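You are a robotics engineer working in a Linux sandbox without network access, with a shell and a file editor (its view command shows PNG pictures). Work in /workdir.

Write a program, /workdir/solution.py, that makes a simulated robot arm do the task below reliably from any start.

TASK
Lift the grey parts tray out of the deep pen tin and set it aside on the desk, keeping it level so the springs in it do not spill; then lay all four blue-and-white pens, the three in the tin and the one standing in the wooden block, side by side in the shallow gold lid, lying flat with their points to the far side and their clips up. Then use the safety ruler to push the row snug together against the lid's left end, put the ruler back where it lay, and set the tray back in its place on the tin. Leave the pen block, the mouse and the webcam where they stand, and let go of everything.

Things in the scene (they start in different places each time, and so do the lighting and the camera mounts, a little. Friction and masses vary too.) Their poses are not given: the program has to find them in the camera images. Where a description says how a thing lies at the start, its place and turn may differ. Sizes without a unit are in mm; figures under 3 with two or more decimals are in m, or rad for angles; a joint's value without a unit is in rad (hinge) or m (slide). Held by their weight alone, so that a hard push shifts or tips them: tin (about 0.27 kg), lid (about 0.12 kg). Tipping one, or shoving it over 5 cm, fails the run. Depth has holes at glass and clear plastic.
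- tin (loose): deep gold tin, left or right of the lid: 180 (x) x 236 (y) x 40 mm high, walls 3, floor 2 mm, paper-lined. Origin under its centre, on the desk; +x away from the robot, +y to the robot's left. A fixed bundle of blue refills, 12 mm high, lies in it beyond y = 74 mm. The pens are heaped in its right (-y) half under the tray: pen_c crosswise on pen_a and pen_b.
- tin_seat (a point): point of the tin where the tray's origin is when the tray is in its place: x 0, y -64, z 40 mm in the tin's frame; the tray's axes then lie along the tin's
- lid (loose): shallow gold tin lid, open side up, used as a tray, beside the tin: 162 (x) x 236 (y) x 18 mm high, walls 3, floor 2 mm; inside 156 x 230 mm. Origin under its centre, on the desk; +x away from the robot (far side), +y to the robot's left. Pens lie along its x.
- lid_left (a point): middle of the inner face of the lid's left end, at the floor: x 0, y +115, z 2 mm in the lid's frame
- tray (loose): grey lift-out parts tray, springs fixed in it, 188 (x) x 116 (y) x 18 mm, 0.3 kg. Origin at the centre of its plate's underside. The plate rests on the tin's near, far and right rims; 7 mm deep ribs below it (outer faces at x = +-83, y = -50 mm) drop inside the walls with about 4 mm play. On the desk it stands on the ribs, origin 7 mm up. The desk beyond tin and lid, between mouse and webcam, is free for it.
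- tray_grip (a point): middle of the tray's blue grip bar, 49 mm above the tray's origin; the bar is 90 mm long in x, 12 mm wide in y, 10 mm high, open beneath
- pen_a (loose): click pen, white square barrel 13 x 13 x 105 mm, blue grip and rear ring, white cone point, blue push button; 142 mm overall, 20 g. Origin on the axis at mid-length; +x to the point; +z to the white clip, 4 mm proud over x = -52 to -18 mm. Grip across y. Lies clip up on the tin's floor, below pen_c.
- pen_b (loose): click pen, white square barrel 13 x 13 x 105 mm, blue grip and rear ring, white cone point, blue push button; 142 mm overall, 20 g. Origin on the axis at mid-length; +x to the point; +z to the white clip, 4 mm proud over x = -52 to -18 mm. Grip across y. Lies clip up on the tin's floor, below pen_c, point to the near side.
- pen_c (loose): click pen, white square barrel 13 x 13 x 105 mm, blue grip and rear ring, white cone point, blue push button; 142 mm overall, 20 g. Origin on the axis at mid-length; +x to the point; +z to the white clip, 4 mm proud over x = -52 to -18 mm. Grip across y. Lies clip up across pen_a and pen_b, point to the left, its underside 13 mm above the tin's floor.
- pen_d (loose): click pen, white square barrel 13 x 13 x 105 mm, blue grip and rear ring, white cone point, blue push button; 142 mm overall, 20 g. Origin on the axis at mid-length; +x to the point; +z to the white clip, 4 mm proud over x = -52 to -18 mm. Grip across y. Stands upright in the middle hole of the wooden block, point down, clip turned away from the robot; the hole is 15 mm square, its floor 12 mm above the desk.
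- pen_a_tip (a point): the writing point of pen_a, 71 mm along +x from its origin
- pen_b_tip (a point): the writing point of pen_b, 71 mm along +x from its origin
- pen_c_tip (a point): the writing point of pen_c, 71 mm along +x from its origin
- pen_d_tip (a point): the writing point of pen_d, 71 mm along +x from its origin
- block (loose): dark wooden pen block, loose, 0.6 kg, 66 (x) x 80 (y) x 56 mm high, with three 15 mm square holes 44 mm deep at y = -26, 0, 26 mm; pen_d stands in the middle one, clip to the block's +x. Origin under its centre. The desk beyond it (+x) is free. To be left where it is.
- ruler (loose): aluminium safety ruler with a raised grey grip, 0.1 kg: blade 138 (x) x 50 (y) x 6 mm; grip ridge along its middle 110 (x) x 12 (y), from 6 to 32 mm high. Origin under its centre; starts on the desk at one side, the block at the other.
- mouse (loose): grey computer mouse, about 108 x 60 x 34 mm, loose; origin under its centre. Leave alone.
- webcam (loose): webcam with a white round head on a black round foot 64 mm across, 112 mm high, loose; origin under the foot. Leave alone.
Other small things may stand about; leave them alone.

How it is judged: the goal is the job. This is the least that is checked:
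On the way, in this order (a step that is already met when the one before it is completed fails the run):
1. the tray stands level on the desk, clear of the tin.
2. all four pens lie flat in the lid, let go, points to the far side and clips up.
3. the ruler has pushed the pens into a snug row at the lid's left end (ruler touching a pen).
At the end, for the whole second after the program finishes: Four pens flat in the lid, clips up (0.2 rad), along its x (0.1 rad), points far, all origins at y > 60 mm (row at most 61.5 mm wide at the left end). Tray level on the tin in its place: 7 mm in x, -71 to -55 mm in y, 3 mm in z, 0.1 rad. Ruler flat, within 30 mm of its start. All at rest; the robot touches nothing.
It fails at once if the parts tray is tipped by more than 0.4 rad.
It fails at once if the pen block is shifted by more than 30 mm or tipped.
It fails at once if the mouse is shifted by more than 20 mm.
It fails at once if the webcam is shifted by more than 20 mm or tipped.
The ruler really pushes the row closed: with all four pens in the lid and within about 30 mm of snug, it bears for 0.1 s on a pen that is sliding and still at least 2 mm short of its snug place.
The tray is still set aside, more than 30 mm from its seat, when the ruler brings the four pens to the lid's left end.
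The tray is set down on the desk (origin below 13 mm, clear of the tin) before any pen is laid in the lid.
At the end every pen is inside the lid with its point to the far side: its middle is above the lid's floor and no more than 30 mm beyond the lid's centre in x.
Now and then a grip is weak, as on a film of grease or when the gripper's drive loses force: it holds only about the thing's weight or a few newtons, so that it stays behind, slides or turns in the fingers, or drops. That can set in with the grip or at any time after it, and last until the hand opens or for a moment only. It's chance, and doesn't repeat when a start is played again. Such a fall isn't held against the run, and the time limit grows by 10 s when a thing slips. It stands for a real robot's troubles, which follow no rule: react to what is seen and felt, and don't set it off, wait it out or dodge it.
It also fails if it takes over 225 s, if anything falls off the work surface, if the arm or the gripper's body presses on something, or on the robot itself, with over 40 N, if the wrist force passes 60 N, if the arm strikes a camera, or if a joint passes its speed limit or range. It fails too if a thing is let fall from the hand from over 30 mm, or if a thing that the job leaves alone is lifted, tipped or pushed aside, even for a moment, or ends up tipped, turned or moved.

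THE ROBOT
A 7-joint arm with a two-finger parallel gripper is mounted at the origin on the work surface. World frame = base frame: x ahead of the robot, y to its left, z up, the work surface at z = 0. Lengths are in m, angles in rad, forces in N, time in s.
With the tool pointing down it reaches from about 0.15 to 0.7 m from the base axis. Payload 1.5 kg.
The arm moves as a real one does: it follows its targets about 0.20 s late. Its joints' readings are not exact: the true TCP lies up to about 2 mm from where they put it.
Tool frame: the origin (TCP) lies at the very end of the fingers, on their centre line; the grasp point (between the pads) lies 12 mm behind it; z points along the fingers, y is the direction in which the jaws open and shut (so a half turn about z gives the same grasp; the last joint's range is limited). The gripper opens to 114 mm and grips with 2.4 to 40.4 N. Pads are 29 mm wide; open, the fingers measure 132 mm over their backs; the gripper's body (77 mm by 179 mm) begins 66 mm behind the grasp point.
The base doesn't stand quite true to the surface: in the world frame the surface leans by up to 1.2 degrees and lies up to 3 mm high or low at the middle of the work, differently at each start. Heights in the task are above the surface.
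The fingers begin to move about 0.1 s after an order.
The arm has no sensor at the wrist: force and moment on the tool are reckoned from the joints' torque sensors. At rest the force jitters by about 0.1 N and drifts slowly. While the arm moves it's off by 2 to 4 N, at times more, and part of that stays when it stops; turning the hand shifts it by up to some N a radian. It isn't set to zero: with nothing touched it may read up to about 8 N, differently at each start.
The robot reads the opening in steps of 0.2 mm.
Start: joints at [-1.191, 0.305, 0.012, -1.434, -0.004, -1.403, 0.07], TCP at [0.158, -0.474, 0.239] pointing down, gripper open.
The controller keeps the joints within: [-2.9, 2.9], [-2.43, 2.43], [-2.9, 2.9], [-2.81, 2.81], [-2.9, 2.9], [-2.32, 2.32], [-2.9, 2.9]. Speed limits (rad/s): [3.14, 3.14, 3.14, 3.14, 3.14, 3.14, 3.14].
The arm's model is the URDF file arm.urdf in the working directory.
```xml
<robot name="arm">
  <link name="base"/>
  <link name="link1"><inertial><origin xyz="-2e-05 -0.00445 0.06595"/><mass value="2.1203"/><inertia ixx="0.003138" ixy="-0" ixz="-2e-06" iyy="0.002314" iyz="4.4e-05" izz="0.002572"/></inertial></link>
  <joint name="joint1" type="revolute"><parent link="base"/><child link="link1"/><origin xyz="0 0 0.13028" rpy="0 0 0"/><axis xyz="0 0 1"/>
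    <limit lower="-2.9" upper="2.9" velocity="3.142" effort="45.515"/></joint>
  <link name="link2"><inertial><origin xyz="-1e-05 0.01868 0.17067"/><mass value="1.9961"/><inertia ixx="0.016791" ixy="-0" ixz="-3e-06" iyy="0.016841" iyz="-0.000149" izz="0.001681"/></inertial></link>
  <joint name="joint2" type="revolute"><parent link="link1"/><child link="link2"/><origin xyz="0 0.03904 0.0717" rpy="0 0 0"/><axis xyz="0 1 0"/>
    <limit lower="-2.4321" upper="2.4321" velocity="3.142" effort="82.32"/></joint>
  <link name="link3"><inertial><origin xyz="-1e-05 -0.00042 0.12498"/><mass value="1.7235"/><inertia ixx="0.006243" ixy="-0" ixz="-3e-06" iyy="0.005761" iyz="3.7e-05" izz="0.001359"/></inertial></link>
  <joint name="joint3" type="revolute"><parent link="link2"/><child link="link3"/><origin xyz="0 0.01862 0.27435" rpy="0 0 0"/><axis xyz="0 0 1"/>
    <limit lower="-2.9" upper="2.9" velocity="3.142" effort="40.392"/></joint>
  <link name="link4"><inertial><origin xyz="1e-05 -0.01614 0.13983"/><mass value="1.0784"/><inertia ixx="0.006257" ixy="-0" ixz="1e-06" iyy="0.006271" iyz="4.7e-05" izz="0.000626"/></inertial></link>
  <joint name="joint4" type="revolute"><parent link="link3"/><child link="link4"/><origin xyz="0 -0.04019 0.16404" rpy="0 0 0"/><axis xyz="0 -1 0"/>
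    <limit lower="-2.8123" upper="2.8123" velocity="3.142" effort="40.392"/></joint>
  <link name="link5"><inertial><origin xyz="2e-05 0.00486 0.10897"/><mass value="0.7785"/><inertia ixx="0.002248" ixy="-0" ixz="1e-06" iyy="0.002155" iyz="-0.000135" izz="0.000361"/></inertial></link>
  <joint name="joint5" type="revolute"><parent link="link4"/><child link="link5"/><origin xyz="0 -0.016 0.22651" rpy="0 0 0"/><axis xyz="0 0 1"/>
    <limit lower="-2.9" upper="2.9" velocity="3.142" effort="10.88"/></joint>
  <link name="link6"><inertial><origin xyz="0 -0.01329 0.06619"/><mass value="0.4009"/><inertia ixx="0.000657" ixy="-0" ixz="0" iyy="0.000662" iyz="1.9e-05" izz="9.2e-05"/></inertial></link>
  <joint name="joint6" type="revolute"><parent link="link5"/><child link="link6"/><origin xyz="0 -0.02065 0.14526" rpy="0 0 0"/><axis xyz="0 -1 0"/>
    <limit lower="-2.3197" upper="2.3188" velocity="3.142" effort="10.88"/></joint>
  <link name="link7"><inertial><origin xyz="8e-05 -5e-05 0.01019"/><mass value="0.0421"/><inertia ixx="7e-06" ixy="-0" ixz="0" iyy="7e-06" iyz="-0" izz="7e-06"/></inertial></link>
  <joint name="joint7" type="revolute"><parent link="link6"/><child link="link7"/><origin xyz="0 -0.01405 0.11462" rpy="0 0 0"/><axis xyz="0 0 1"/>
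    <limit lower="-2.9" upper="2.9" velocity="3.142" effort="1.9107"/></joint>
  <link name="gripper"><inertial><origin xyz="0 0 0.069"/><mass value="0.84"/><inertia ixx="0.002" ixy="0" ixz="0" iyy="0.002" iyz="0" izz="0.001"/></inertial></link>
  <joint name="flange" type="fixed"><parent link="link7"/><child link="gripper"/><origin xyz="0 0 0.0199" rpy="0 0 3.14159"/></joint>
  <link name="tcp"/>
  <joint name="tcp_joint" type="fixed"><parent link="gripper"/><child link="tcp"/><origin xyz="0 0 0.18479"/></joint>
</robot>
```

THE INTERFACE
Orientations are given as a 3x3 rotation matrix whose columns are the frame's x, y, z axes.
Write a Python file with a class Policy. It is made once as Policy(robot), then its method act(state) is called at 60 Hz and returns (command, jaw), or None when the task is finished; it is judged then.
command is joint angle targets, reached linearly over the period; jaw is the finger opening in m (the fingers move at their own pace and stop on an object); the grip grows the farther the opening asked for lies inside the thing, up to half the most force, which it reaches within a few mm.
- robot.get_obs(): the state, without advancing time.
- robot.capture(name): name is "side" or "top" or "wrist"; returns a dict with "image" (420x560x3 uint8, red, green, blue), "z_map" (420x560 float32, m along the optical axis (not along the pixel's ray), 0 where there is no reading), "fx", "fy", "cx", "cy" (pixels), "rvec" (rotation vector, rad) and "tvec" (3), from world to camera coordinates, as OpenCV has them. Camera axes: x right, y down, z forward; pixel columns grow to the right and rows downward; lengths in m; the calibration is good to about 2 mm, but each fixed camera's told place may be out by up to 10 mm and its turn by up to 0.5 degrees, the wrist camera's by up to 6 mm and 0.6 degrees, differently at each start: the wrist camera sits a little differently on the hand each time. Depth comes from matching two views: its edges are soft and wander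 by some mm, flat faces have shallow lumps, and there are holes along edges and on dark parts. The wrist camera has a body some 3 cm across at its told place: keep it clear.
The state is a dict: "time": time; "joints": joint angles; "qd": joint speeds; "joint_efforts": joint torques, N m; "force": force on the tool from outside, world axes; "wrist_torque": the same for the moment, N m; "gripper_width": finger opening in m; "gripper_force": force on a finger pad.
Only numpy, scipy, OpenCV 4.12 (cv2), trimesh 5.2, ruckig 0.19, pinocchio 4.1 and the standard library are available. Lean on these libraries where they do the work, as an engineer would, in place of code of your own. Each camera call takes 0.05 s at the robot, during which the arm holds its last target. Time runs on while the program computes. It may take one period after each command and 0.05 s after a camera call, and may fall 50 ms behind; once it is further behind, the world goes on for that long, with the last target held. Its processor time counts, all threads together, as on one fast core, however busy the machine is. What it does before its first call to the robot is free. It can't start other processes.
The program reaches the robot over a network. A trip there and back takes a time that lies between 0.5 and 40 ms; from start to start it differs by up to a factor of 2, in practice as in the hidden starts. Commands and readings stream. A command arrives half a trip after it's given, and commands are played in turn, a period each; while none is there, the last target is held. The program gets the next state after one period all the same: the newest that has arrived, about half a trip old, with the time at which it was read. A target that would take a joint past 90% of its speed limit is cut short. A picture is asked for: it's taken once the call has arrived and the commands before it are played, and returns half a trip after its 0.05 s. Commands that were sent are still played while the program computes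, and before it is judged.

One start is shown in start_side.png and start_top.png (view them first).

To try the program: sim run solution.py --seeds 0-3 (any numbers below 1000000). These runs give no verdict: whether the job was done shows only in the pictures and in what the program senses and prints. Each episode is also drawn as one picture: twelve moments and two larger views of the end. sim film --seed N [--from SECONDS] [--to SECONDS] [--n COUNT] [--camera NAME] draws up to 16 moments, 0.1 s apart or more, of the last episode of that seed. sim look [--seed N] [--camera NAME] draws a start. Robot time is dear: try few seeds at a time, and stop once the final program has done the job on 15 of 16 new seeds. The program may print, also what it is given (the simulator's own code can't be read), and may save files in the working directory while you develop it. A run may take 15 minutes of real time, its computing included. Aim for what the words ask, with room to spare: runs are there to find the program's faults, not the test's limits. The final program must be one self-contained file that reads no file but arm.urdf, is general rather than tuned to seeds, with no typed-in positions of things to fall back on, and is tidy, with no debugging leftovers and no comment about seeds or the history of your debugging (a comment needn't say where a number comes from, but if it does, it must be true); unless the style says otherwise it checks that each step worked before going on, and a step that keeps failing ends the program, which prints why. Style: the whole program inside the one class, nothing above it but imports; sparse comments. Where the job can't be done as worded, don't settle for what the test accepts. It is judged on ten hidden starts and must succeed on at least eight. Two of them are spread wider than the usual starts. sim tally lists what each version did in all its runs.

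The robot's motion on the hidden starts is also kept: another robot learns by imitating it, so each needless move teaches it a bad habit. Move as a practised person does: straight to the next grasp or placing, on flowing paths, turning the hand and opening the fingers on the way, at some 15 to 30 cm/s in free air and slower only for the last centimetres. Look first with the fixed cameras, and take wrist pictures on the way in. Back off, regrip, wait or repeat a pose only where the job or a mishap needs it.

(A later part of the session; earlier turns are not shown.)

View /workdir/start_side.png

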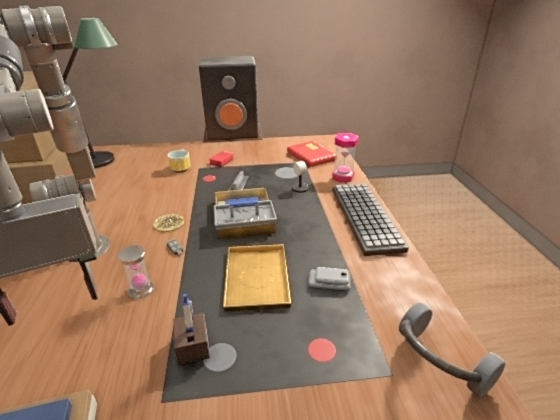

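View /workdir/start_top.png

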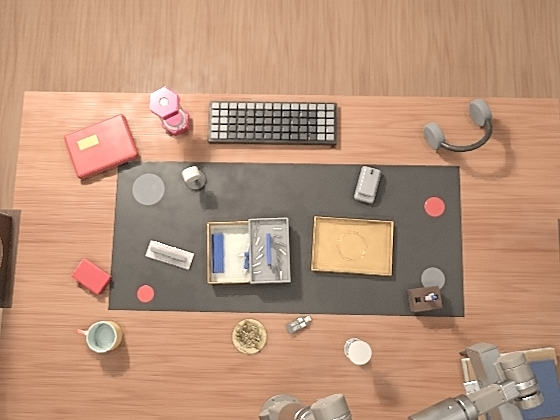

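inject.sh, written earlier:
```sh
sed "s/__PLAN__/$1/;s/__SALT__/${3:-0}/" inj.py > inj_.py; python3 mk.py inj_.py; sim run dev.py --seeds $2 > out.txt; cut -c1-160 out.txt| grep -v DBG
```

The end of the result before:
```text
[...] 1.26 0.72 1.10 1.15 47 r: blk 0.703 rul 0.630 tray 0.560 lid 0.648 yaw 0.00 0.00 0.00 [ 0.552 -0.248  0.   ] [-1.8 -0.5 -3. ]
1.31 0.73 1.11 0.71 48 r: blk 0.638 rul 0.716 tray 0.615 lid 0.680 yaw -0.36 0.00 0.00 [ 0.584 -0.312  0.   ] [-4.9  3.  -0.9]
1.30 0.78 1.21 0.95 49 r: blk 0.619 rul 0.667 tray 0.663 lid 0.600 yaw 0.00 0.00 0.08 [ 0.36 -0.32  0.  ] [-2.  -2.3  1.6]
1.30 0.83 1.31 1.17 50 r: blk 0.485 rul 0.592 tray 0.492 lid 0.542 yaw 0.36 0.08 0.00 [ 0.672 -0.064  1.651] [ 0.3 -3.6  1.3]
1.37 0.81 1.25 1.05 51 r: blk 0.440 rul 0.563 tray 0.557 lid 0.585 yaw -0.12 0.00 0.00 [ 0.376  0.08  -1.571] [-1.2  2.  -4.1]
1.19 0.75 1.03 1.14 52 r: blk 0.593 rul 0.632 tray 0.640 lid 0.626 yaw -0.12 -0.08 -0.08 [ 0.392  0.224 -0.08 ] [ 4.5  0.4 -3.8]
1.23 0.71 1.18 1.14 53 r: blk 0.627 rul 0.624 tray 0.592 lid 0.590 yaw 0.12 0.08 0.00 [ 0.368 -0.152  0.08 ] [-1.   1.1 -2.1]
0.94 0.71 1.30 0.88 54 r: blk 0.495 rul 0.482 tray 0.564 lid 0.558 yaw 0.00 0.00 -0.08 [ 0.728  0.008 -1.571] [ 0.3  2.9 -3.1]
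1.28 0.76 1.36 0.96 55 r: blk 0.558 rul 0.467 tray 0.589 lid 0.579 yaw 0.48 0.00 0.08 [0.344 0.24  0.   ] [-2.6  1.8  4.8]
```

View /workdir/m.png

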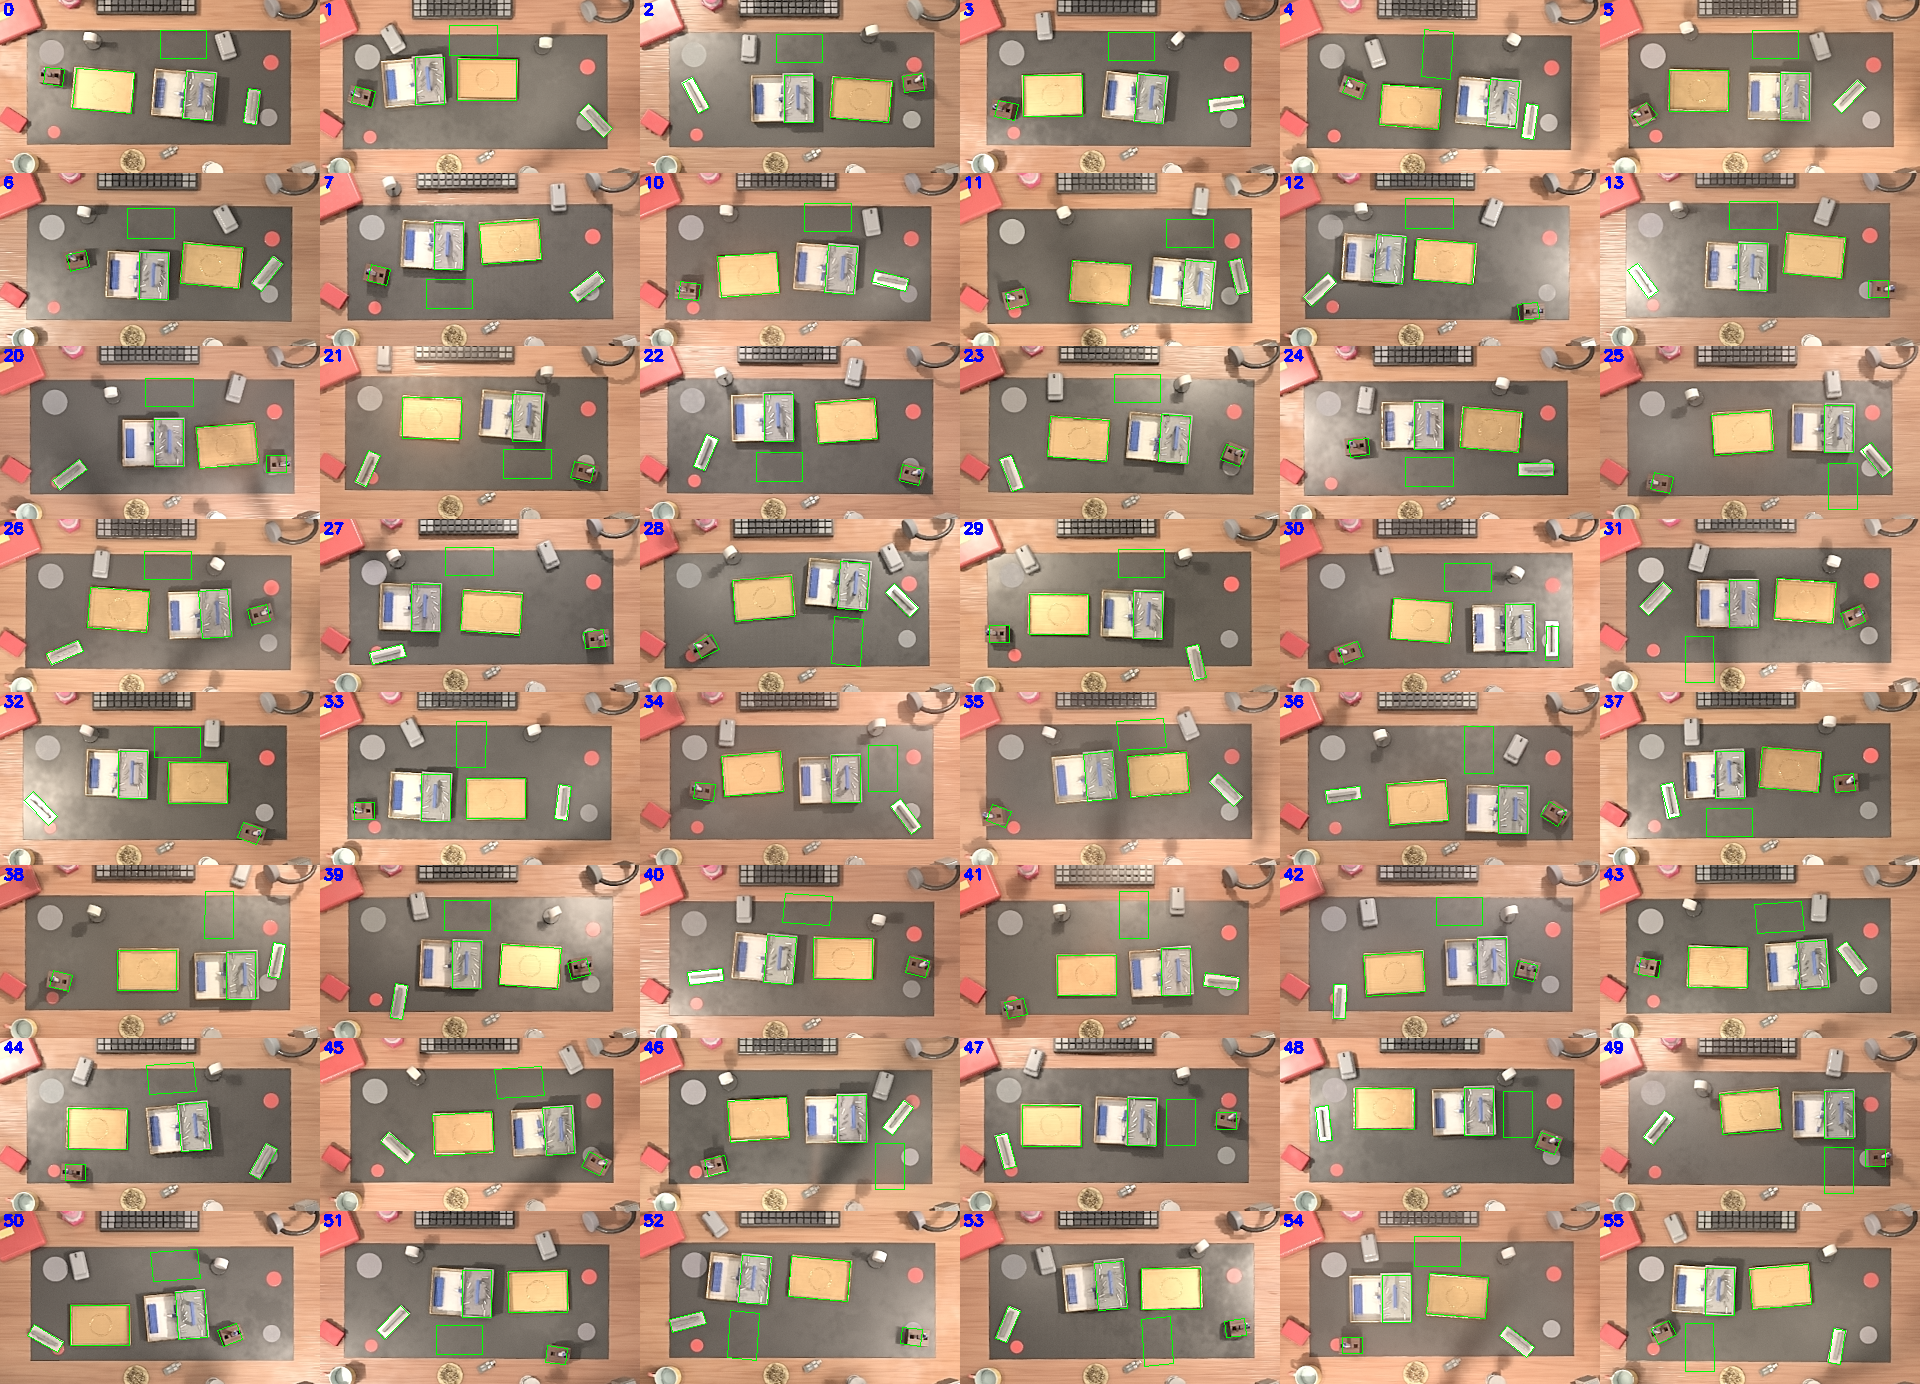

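```bash
cd /workdir && wc -l solution.py && sed -n 1,420p solution.py
```

```bash
cd /workdir && sed -n 421,760p solution.py
```

```bash
cd /workdir && sed -n '761,$p' solution.py; cat mk.py; cat inject.sh; cat ed.py; sim tally
```

```text
1070 solution.py
import cv2
import numpy as np
import pinocchio as pin
import ruckig
from scipy.optimize import least_squares


class Policy:
    """Everything is reckoned in the desk's frame. A place is (x, y, yaw); a hand pose is
    (x, y, height, yaw, pitch, roll, elbow swivel). Motion is a sum of overlapping strokes."""

    DT, LEAD = 1 / 60, 0.07
    STICTION = np.array([0.002, 0.006, 0, 0.006, 0, 0, 0])
    CELL = 0.004
    TIN, LID, TRAY = (0.18, 0.236), (0.162, 0.236), (0.188, 0.116)
    BLOCK, RULER = (0.066, 0.08), (0.138, 0.05)
    TIN_RIM, LID_RIM, FLOOR, BLOCK_TOP = 0.04, 0.018, 0.002, 0.056
    SEAT_Y, LID_LEFT = -0.064, 0.115
    PEN, PEN_HALF, PEN_GRIP, PEN_BUTTON = 0.013, 0.071, 0.0357, -0.0615
    FIRST_SLOT, SLOT_PITCH, BENCH = 0.093, 0.0275, -0.065
    BITE = 0.021

    class Mishap(Exception):
        pass

    class GiveUp(Exception):
        pass

    def __init__(self, robot):
        cv2.setNumThreads(1)
        self.robot = robot
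        self.model = pin.buildModelFromUrdf("arm.urdf")
        self.data = self.model.createData()
        self.tcp = self.model.getFrameId("tcp")
        self.desk = pin.SE3.Identity()
        self.strokes, self.pace = [], 1.0
        self.pose = self.held = self.grasp = self.dropped = None
        self.fade, self.way = np.zeros(7), np.zeros(7)
        self.jaw, self.warmth = 0.114, 0.1
        self.laid, self.loose = [], []
        self.pen_in_block, self.heap_seen, self.pens_astray, self.row_snug = True, False, False, False
        self.job = self.run()

    def act(self, state):
        self.state = state
        try:
            trouble = self.grip_trouble()
            self.job.throw(self.Mishap(trouble)) if trouble else next(self.job)
        except StopIteration:
            return None
        except self.GiveUp as why:
            print("Stopped:", why)
            return None
        self.pose = self.goal.copy()
        for s in self.strokes:
            s["t"] += self.DT * self.pace
            self.pose += s["path"](s["timing"].at_time(np.clip(s["t"], 0, s["T"]))[0][0]) - s["path"](1.0)
        self.strokes = [s for s in self.strokes if s["t"] < s["T"]]
        before, self.q = self.q, self.ik(self.pose, self.q, 2)[0]
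        # Leading the targets makes up for part of the lag; a fading kick frees a joint that reverses.
        step = self.q - before
        way = np.clip(self.way + step / 0.0002, -1, 1)
        self.fade, self.way = 0.95 * self.fade + (way - self.way) / 2 * self.STICTION, way
        return self.q + self.fade + step * self.LEAD / self.DT, self.jaw

    def grip_trouble(self):
        if self.held is None:
            return None
        if self.state["gripper_width"] < self.held:
            self.held, self.dropped = None, np.r_[self.felt_pose().translation[:2], self.pose[3]]
            return "it slipped out of the fingers"
        just_lifting = self.grasp is not None and np.linalg.norm((self.pose - self.grasp)[:3]) < 0.02
        if not just_lifting:
            self.grasp = None
        elif self.state["gripper_force"] < 5:
            self.held = None
            return "the grip went weak"
        return None

    # ---- the job

    def run(self):
        self.survey()
        yield from self.attempt("setting the tray aside", self.set_tray_aside)
        while len(self.laid) < 4:
            yield from self.attempt("laying a pen", self.lay_next_pen, 6)
        yield from self.attempt("closing the row with the ruler", self.use_ruler)
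        yield from self.attempt("putting the tray back", self.put_tray_back)
        yield from self.arrive(0.2)
        print("Done.")

    def attempt(self, name, step, tries=4):
        for _ in range(tries):
            try:
                yield from step()
                print(f"{self.state['time']:5.1f} s  {name}: ok")
                return
            except self.Mishap as mishap:
                print(f"{self.state['time']:5.1f} s  {name}: {mishap}")
                yield from self.halt()
                if self.grasp is not None and self.dropped is None:
                    yield from self.lower(self.grasp, self.grasp[2])
                yield from self.release(0.006 if self.dropped is None else 0.018)
        raise self.GiveUp(f"{name} failed {tries} times")

    def set_tray_aside(self):
        lift = yield from self.take_tray(self.aside)
        yield from self.travel(self.hand(self.aside, 0.07, self.aside[2] + self.turned), lift, lift - 0.006, 0.04)
        self.tray = self.aside.copy()
        yield from self.set_down(self.look(), self.aside, 0.061)
        bar = yield from self.leave(self.find_bar, 0.1)
        if bar is None or abs(bar["at"][2] - 0.056) > 0.004 or abs(bar["pitch"]) > 0.06:
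            raise self.Mishap("the tray does not stand level on the desk")

    def put_tray_back(self):
        lift = yield from self.take_tray(self.on(self.tin, 0, self.SEAT_Y))
        seat = self.on(self.tin, 0, self.SEAT_Y + 0.002)
        yield from self.travel(self.hand(seat, 0.094, seat[2] + self.turned), lift, lift - 0.006, 0.04)
        view = self.look()
        self.tin = self.find_rim(view, self.tin, self.TIN, self.TIN_RIM, beyond=0.01)
        self.tray = self.on(self.tin, 0, self.SEAT_Y + 0.002)
        yield from self.set_down(view, self.tray, 0.094)
        bar = yield from self.leave(self.find_seated_bar, 0.14)
        if bar is None:
            raise self.Mishap("the tray is not in sight")
        x, y = self.within(self.tin, bar["at"])
        rise, turn = bar["at"][2] - 0.088, self.tray[2] - self.tin[2]
        print(f"tray on the tin: x {x * 1e3:.1f}, y {y * 1e3:.1f}, {rise * 1e3:+.1f} mm high, turned {turn:.3f}")
        if abs(x) > 0.006 or abs(y + 0.063) > 0.007 or rise > 0.0023 or abs(turn) > 0.06 or abs(bar["pitch"]) > 0.028:
            raise self.Mishap("the tray is not in its seat")

    def take_tray(self, target):
        """Grips the tray by its bar; tells how high the hand must carry it."""
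        height = 0.115 if self.dropped is not None or self.inside(self.tin, self.TIN, self.tray, 0.03) else 0.08
        self.tray = self.last_known(self.tray)
        bar = yield from self.approach(lambda: self.choose_grasp(self.tray, height, target, target[2] - self.tray[2]),
                                       height + 0.05, self.find_bar, 0.05, "the tray")
        grasp = self.grasp_on(bar, self.BITE - 0.005, self.goal[3])
        self.turned = grasp[3] - self.tray[2]
        yield from self.grip(grasp, bar["at"][2] + 0.012, 0.034, 0.012)
        self.marks.pop("tray")
        return 0.1 + 0.1 * abs(grasp[4])

    def last_known(self, place):
        dropped, self.dropped = self.dropped, None
        return place if dropped is None else dropped - [0, 0, self.turned]

    def use_ruler(self):
        self.ruler = self.last_known(self.ruler)
        target = self.ruler_home if self.row_snug else self.lid

        def plan():
            return self.choose_grasp(self.ruler, 0.06, target, self.wrap(target[2] - self.ruler[2], np.pi))

        ridge = yield from self.approach(plan, 0.11, self.find_ridge, 0.06, "the ruler")
        if self.ruler_home is None:
            self.ruler_home = self.ruler.copy()
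        self.turned = 0.0
        yield from self.grip(self.grasp_on(ridge, self.BITE - 0.005, self.goal[3]), ridge["at"][2] + 0.02, 0.026, 0.012)
        if not self.row_snug:
            yield from self.push_row()
        home = self.ruler_home
        yaw = self.reachable_yaw(home, 0.04, home[2])
        yield from self.travel(self.hand(home, 0.04, yaw), 0.05, 0.04, hang=0.011, radius=0.075)
        self.ruler = home
        yield from self.set_down(self.look(), home, 0.032)
        ridge = yield from self.leave(self.find_ridge, 0.09)
        if ridge is None or np.linalg.norm(self.ruler[:2] - home[:2]) > 0.015 or abs(ridge["pitch"]) > 0.06:
            raise self.Mishap("the ruler does not lie where it lay")

    def push_row(self):
        blade = self.RULER[1] / 2
        start = self.row_edge() - self.PEN / 2 - blade - 0.012
        snug = self.LID_LEFT - 4 * self.PEN - blade
        yaw = self.reachable_yaw(self.on(self.lid, 0, snug), 0.04, self.lid[2])
        yield from self.travel(self.hand(self.on(self.lid, 0, start), 0.042, yaw), 0.065, 0.045, 0.011, 0.075)
        view = self.look()
        self.lid = self.find_rim(view, self.lid, self.LID, self.LID_RIM)
        self.ruler, top = self.on(self.lid, 0, start), self.FLOOR + 0.003 + 0.032
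        yield from self.lower(self.holding(view, self.ruler, top), 0.036, 0.2)
        short = snug - start
        for _ in range(3):
            self.slide(self.lid, 0, short + 0.001, 0.08, 0.3)
            yield from self.arrive(0.2)
            view = self.look()
            self.lid = self.find_rim(view, self.lid, self.LID, self.LID_RIM)
            short = snug - self.within(self.lid, view["tool"].translation)[1]
            if short < 0.002:
                break
        print(f"row of pens: {(4 * self.PEN + short) * 1e3:.1f} mm from the lid's end to the ruler")
        if short >= 0.002 or not self.row_is_level(view):
            raise self.GiveUp("the pens do not close into a row")
        self.row_snug = True
        self.slide(self.lid, 0, -0.005)
        yield from self.until(0.15)

    def row_edge(self):
        return min((y - max(0.06 * abs(yaw) - 0.003, 0) for y, yaw in self.laid), default=np.inf)

    def next_slot(self):
        return min(self.FIRST_SLOT, self.row_edge() - self.SLOT_PITCH)

    def lay_next_pen(self):
        if self.pens_astray and not self.pen_in_block:
            yield from self.search_pens()
        if len(self.laid) == 4:
            return
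        self.pens_astray, self.dropped = True, None
        hold = yield from (self.take_upright_pen() if self.pen_in_block else self.take_lying_pen())
        picked = self.goal[:2].copy()
        try:
            yield from self.lay_pen(hold)
        except self.Mishap:
            if np.linalg.norm(self.felt_pose().translation[:2] - picked) < 0.01:
                self.pens_astray, self.pen_in_block = False, "pen" not in hold
                self.loose += [hold["pen"]] if "pen" in hold else []
            raise

        def tally():
            return len(self.laid if hold["clip_up"] else self.loose)

        def settled(view):
            self.review(view)
            return tally() > before or None

        before = tally()
        if not (yield from self.leave(settled, 0.085, 0.045)):
            raise self.Mishap("the pen does not lie as it should")
        self.pens_astray = False
        if not hold["clip_up"]:
            raise self.Mishap("the pen has yet to be turned clip up")

    def search_pens(self):
        """Look about from higher up until the missing pen turns up."""
        first = self.goal if self.dropped is None else self.dropped
        places = [first[:2], self.lid[:2], self.tin[:2]]
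        places += [p + [dx, 0] for p in places + [self.block[:2]] for dx in (0, 0.13, -0.13)]
        self.dropped, self.pens_astray, seen = None, False, []
        for place in places:
            # The camera sees most ahead of the fingers, so the hand stays a little behind the place.
            yaw = np.clip(self.wrap(self.goal[3], np.pi), -0.2, 0.2)
            spot = self.on(np.r_[place, yaw], -0.055, 0)
            if self.swivel(spot, 0.17, yaw) is None or spot[0] < 0.25 or any((abs(place - p) < [0.04, 0.1]).all() for p in seen):
                continue
            seen.append(place)
            yield from self.travel(self.hand(spot, 0.13, yaw), 0.13, self.goal[2] + 0.04, jaw=0.114)
            yield from self.arrive(0.2)
            view = self.look()
            if (abs(place - self.lid[:2]) < [0.04, 0.12]).all():
                self.lid = self.find_rim(view, self.lid, self.LID, self.LID_RIM)
                self.laid = []
                self.loose = [p for p in self.loose if not self.inside(self.lid, self.LID, p["at"], 0)]
            self.review(view)
            stray = any(not self.inside(self.tin, self.TIN, p["at"], 0) for p in self.loose)
            count = len(self.laid) + (len(self.loose) if self.heap_seen else 3)
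            if stray or count >= 4 or self.loose and len(seen) >= 5:
                return
        if not self.loose:
            raise self.GiveUp("a pen is nowhere to be seen")

    def take_upright_pen(self):
        self.marks["block"] = np.array([np.r_[self.block[:2], 0.158]])
        # Where the block stands far out, the hand leans outwards to reach it.
        lean = next((a for a in (0, 0.15) if self.swivel(self.block, 0.225, self.block[2], -a) is not None), 0.3)
        self.pen_in_block = False
        top = yield from self.approach(lambda: self.hand(self.block, 0.172, self.block[2], -lean), 0.195,
                                       self.find_upright_pen, 0.04, "the pen in the block")
        self.pen_in_block = True
        at = np.r_[top, 0.128] + 0.0075 * self.turn(self.block[2], -lean, 0)[:, 2]
        yield from self.grip(self.hand(at, at[2], self.block[2], -lean), 0.16, 0.032, self.PEN)
        self.pen_in_block = False
        self.marks["block"] = self.outline(self.block, self.BLOCK, self.BLOCK_TOP)
        return dict(side=1, droop=np.pi / 2 + lean, along=-0.045, depth=0.0075, clip_up=True)

    def take_lying_pen(self):
        if not self.loose:
            place = self.on(self.tin, 0, -0.05)
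            self.loose = [dict(at=np.r_[place[:2], 0.02], yaw=place[2] + (not self.heap_seen) * np.pi / 2, view=None)]
        pens = [p for p in self.loose if self.inside(self.lid, self.LID, p["at"], 0.06)] or self.loose
        highest = max(p["at"][2] for p in pens)
        pen = min((p for p in pens if p["at"][2] > highest - 0.005), key=lambda p: abs(self.wrap(p["yaw"] - self.lid[2])))
        self.heap_seen |= bool(self.inside(self.tin, self.TIN, pen["at"], 0))

        def plan():
            place, target = np.r_[pen["at"][:2], pen["yaw"]], self.on(self.lid, 0, self.next_slot())
            height = max(0.06, pen["at"][2] + 0.035)
            return self.choose_grasp(place, height, target, self.wrap(target[2] - place[2]), either_way=True)

        def find(view):
            nonlocal pen
            self.loose = [p for p in self.loose if p is not pen]
            if self.inside(self.lid, self.LID, pen["at"], 0):
                self.lid = self.find_rim(view, self.lid, self.LID, self.LID_RIM)
            elif self.inside(self.tin, self.TIN, pen["at"], 0):
                self.tin = self.find_rim(view, self.tin, self.TIN, self.TIN_RIM)
            self.review(view)
            near = [p for p in self.loose if p["view"] is view and np.linalg.norm(p["at"] - pen["at"]) < 0.06]
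            pen = min(near, key=lambda p: np.linalg.norm(p["at"] - pen["at"]) - 3 * p["at"][2], default=pen)
            return pen if near else None

        start, way, offset = None, 0, 0.0112
        for _ in range(7):
            yield from self.approach(plan, 0.11, find, 0.045, "the pen")
            if way:
                # A pen that slid along was pressed too far in; one that shot back, too near its edge.
                moved = way * self.within(start, pen["at"])[1]
                offset += 0.0012 * (int(moved > 0.0115) - int(moved < 0.001))
            along, opening, crowded = self.finger_room(pen)
            x, y = self.within(self.lid, pen["at"])
            if crowded:
                way = -crowded
            elif not pen["clip_up"] and abs(x) < 0.012 and abs(y - self.BENCH) < 0.022:
                way = -self.clip_side(pen) or np.sign(self.BENCH - y + 1e-6)
            else:
                break
            start = np.r_[pen["at"][:2], pen["yaw"]]
            yield from self.roll_pen(start, pen["at"][2], way, offset)
        else:
            raise self.Mishap("the pen will not roll over")
        self.loose = [p for p in self.loose if p is not pen]
        grasp = self.grasp_on(dict(pen, at=pen["at"] + along * pen["axis"]), 0.0042, plan()[3])
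        yield from self.grip(grasp, max(0.047, pen["at"][2] + 0.02), opening, self.PEN)
        side = np.sign(np.cos(grasp[3] - pen["yaw"]))
        return dict(side=side, droop=0.0, along=along, depth=0.004, clip_up=pen["clip_up"], pen=pen)

    def roll_pen(self, place, height, way, offset):
        """Roll a pen a quarter turn to its left (+1) or right (-1) with the shut fingertips on its leading edge."""
        print(f"{self.state['time']:5.1f} s  rolling a pen over")
        yaw = self.reachable_yaw(place, 0.03, place[2])
        self.jaw = 0.0
        yield from self.lower(self.hand(self.on(place, 0, way * offset), height + 0.0045, yaw), 0.047)
        self.slide(place, 0, way * 0.016, 0.03)
        self.stroke(np.r_[0, 0, -0.002, 0, 0, 0, 0], 0.004)
        yield from self.until(0)

    def lay_pen(self, hold):
        side, y = hold["side"], self.next_slot() if hold["clip_up"] else self.BENCH
        yaw = self.reachable_yaw(self.on(self.lid, 0, y), 0.03, self.lid[2] + (side < 0) * np.pi, 2 * np.pi)
        flipped = yaw - self.lid[2]

        def swing(angle, lift=0.0):
            # The hand's pose when the pen, its lower end on the lid's floor, rises at this angle.
            end = 1 if hold["droop"] >= 0 else -1
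            arm = self.PEN_HALF - end * hold["along"]
            rise = max(arm * np.sin(angle), (arm - 0.018) * np.sin(angle) + self.PEN / 2 * np.cos(angle))
            lean = max(abs(hold["droop"]) - 0.95, 0) * np.clip((angle - 0.3) / 0.65, 0, 1)
            x = end * (self.PEN_HALF - arm * np.cos(angle) + hold["depth"] * np.sin(lean))
            height = max(rise - hold["depth"] * np.cos(lean), 0.003) + self.FLOOR + lift
            return self.hand(self.on(self.lid, x, y), height, self.lid[2] + flipped, -end * side * lean)

        steep = min(hold["droop"], 0.95)
        hang = 0.11 if steep else 0.0
        yield from self.travel(swing(steep, 0.035), 0.07 + hang, 0.048 + 1.15 * hang, hang + 0.003, 0.075)
        view = self.look()
        self.lid = self.find_rim(view, self.lid, self.LID, self.LID_RIM)
        if not steep:
            self.pen_in_hand(view, hold)
            self.review(view)
            y = self.next_slot() if hold["clip_up"] else self.BENCH
        steep = min(abs(hold["droop"]), 0.95)
        if steep > 0.3:
            yield from self.lower(swing(steep), swing(steep, 0.022)[2], 0.25)
            self.jaw = self.state["gripper_width"] - 0.0012
            self.held = self.jaw + 0.0004
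            start, bottom = swing(steep), swing(0.3)
            arc = np.array([swing(a) - start for a in np.linspace(steep, 0.3, 5)])
            curve = np.polynomial.polynomial.polyfit(np.linspace(0, 1, 5), arc, 4)
            self.stroke(bottom - start, 0.12, 0.4, path=lambda s: np.polynomial.polynomial.polyval(s, curve))
            yield from self.until(0.1)
            view = self.look()
            self.lid = self.find_rim(view, self.lid, self.LID, self.LID_RIM)
            self.pen_in_hand(view, hold)
        yield from self.lower(swing(0), 0.024 if steep <= 0.3 else 0.03)

    # ---- skills

    def approach(self, plan, over, find, opening, name):
        """Head for where a thing is thought to be and look at it on the way in."""
        for _ in range(2):
            guess = plan()
            yield from self.travel(guess, over, self.goal[2] + 0.025, jaw=opening)
            found = find(self.look())
            if found is None:
                self.jaw = 0.09
                found = yield from self.look_again(find)
            if found is None:
                raise self.Mishap(f"{name} is not in sight")
            if np.linalg.norm((plan() - guess)[:2]) < 0.045:
                break
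        return found

    def look_again(self, find):
        self.stroke(np.r_[0, 0, 0.06 if self.goal[2] < 0.1 else 0.025, 0, 0, 0, 0])
        yield from self.arrive(0.2)
        return find(self.look())

    def grip(self, grasp, enter, opening, width):
        self.jaw = opening
        if (yield from self.lower(grasp, enter, 0.03)):
            raise self.Mishap("the fingers met something on the way down")
        self.jaw = 0.0
        for tick in range(36):
            yield
            if tick > 8 and self.state["gripper_force"] > 10 or self.state["gripper_width"] < width - 0.004:
                break
        yield from self.wait(0.05)
        if abs(self.state["gripper_width"] - width) > (0.0015 if width == self.PEN else 0.004):
            raise self.Mishap(f"the fingers closed to {self.state['gripper_width'] * 1e3:.1f} mm")
        if self.state["gripper_force"] < 10:
            raise self.Mishap("the grip is weak")
        self.held, self.grasp = min(self.state["gripper_width"], width) - 0.004, grasp

    def set_down(self, view, place, top):
        pose = self.holding(view, place, top - 0.0005)
        yield from self.lower(pose, pose[2] + 0.013)

    def release(self, gap):
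        self.held = self.grasp = None
        self.jaw = min(self.state["gripper_width"] + gap, 0.114)
        yield from self.wait(0.17)
```

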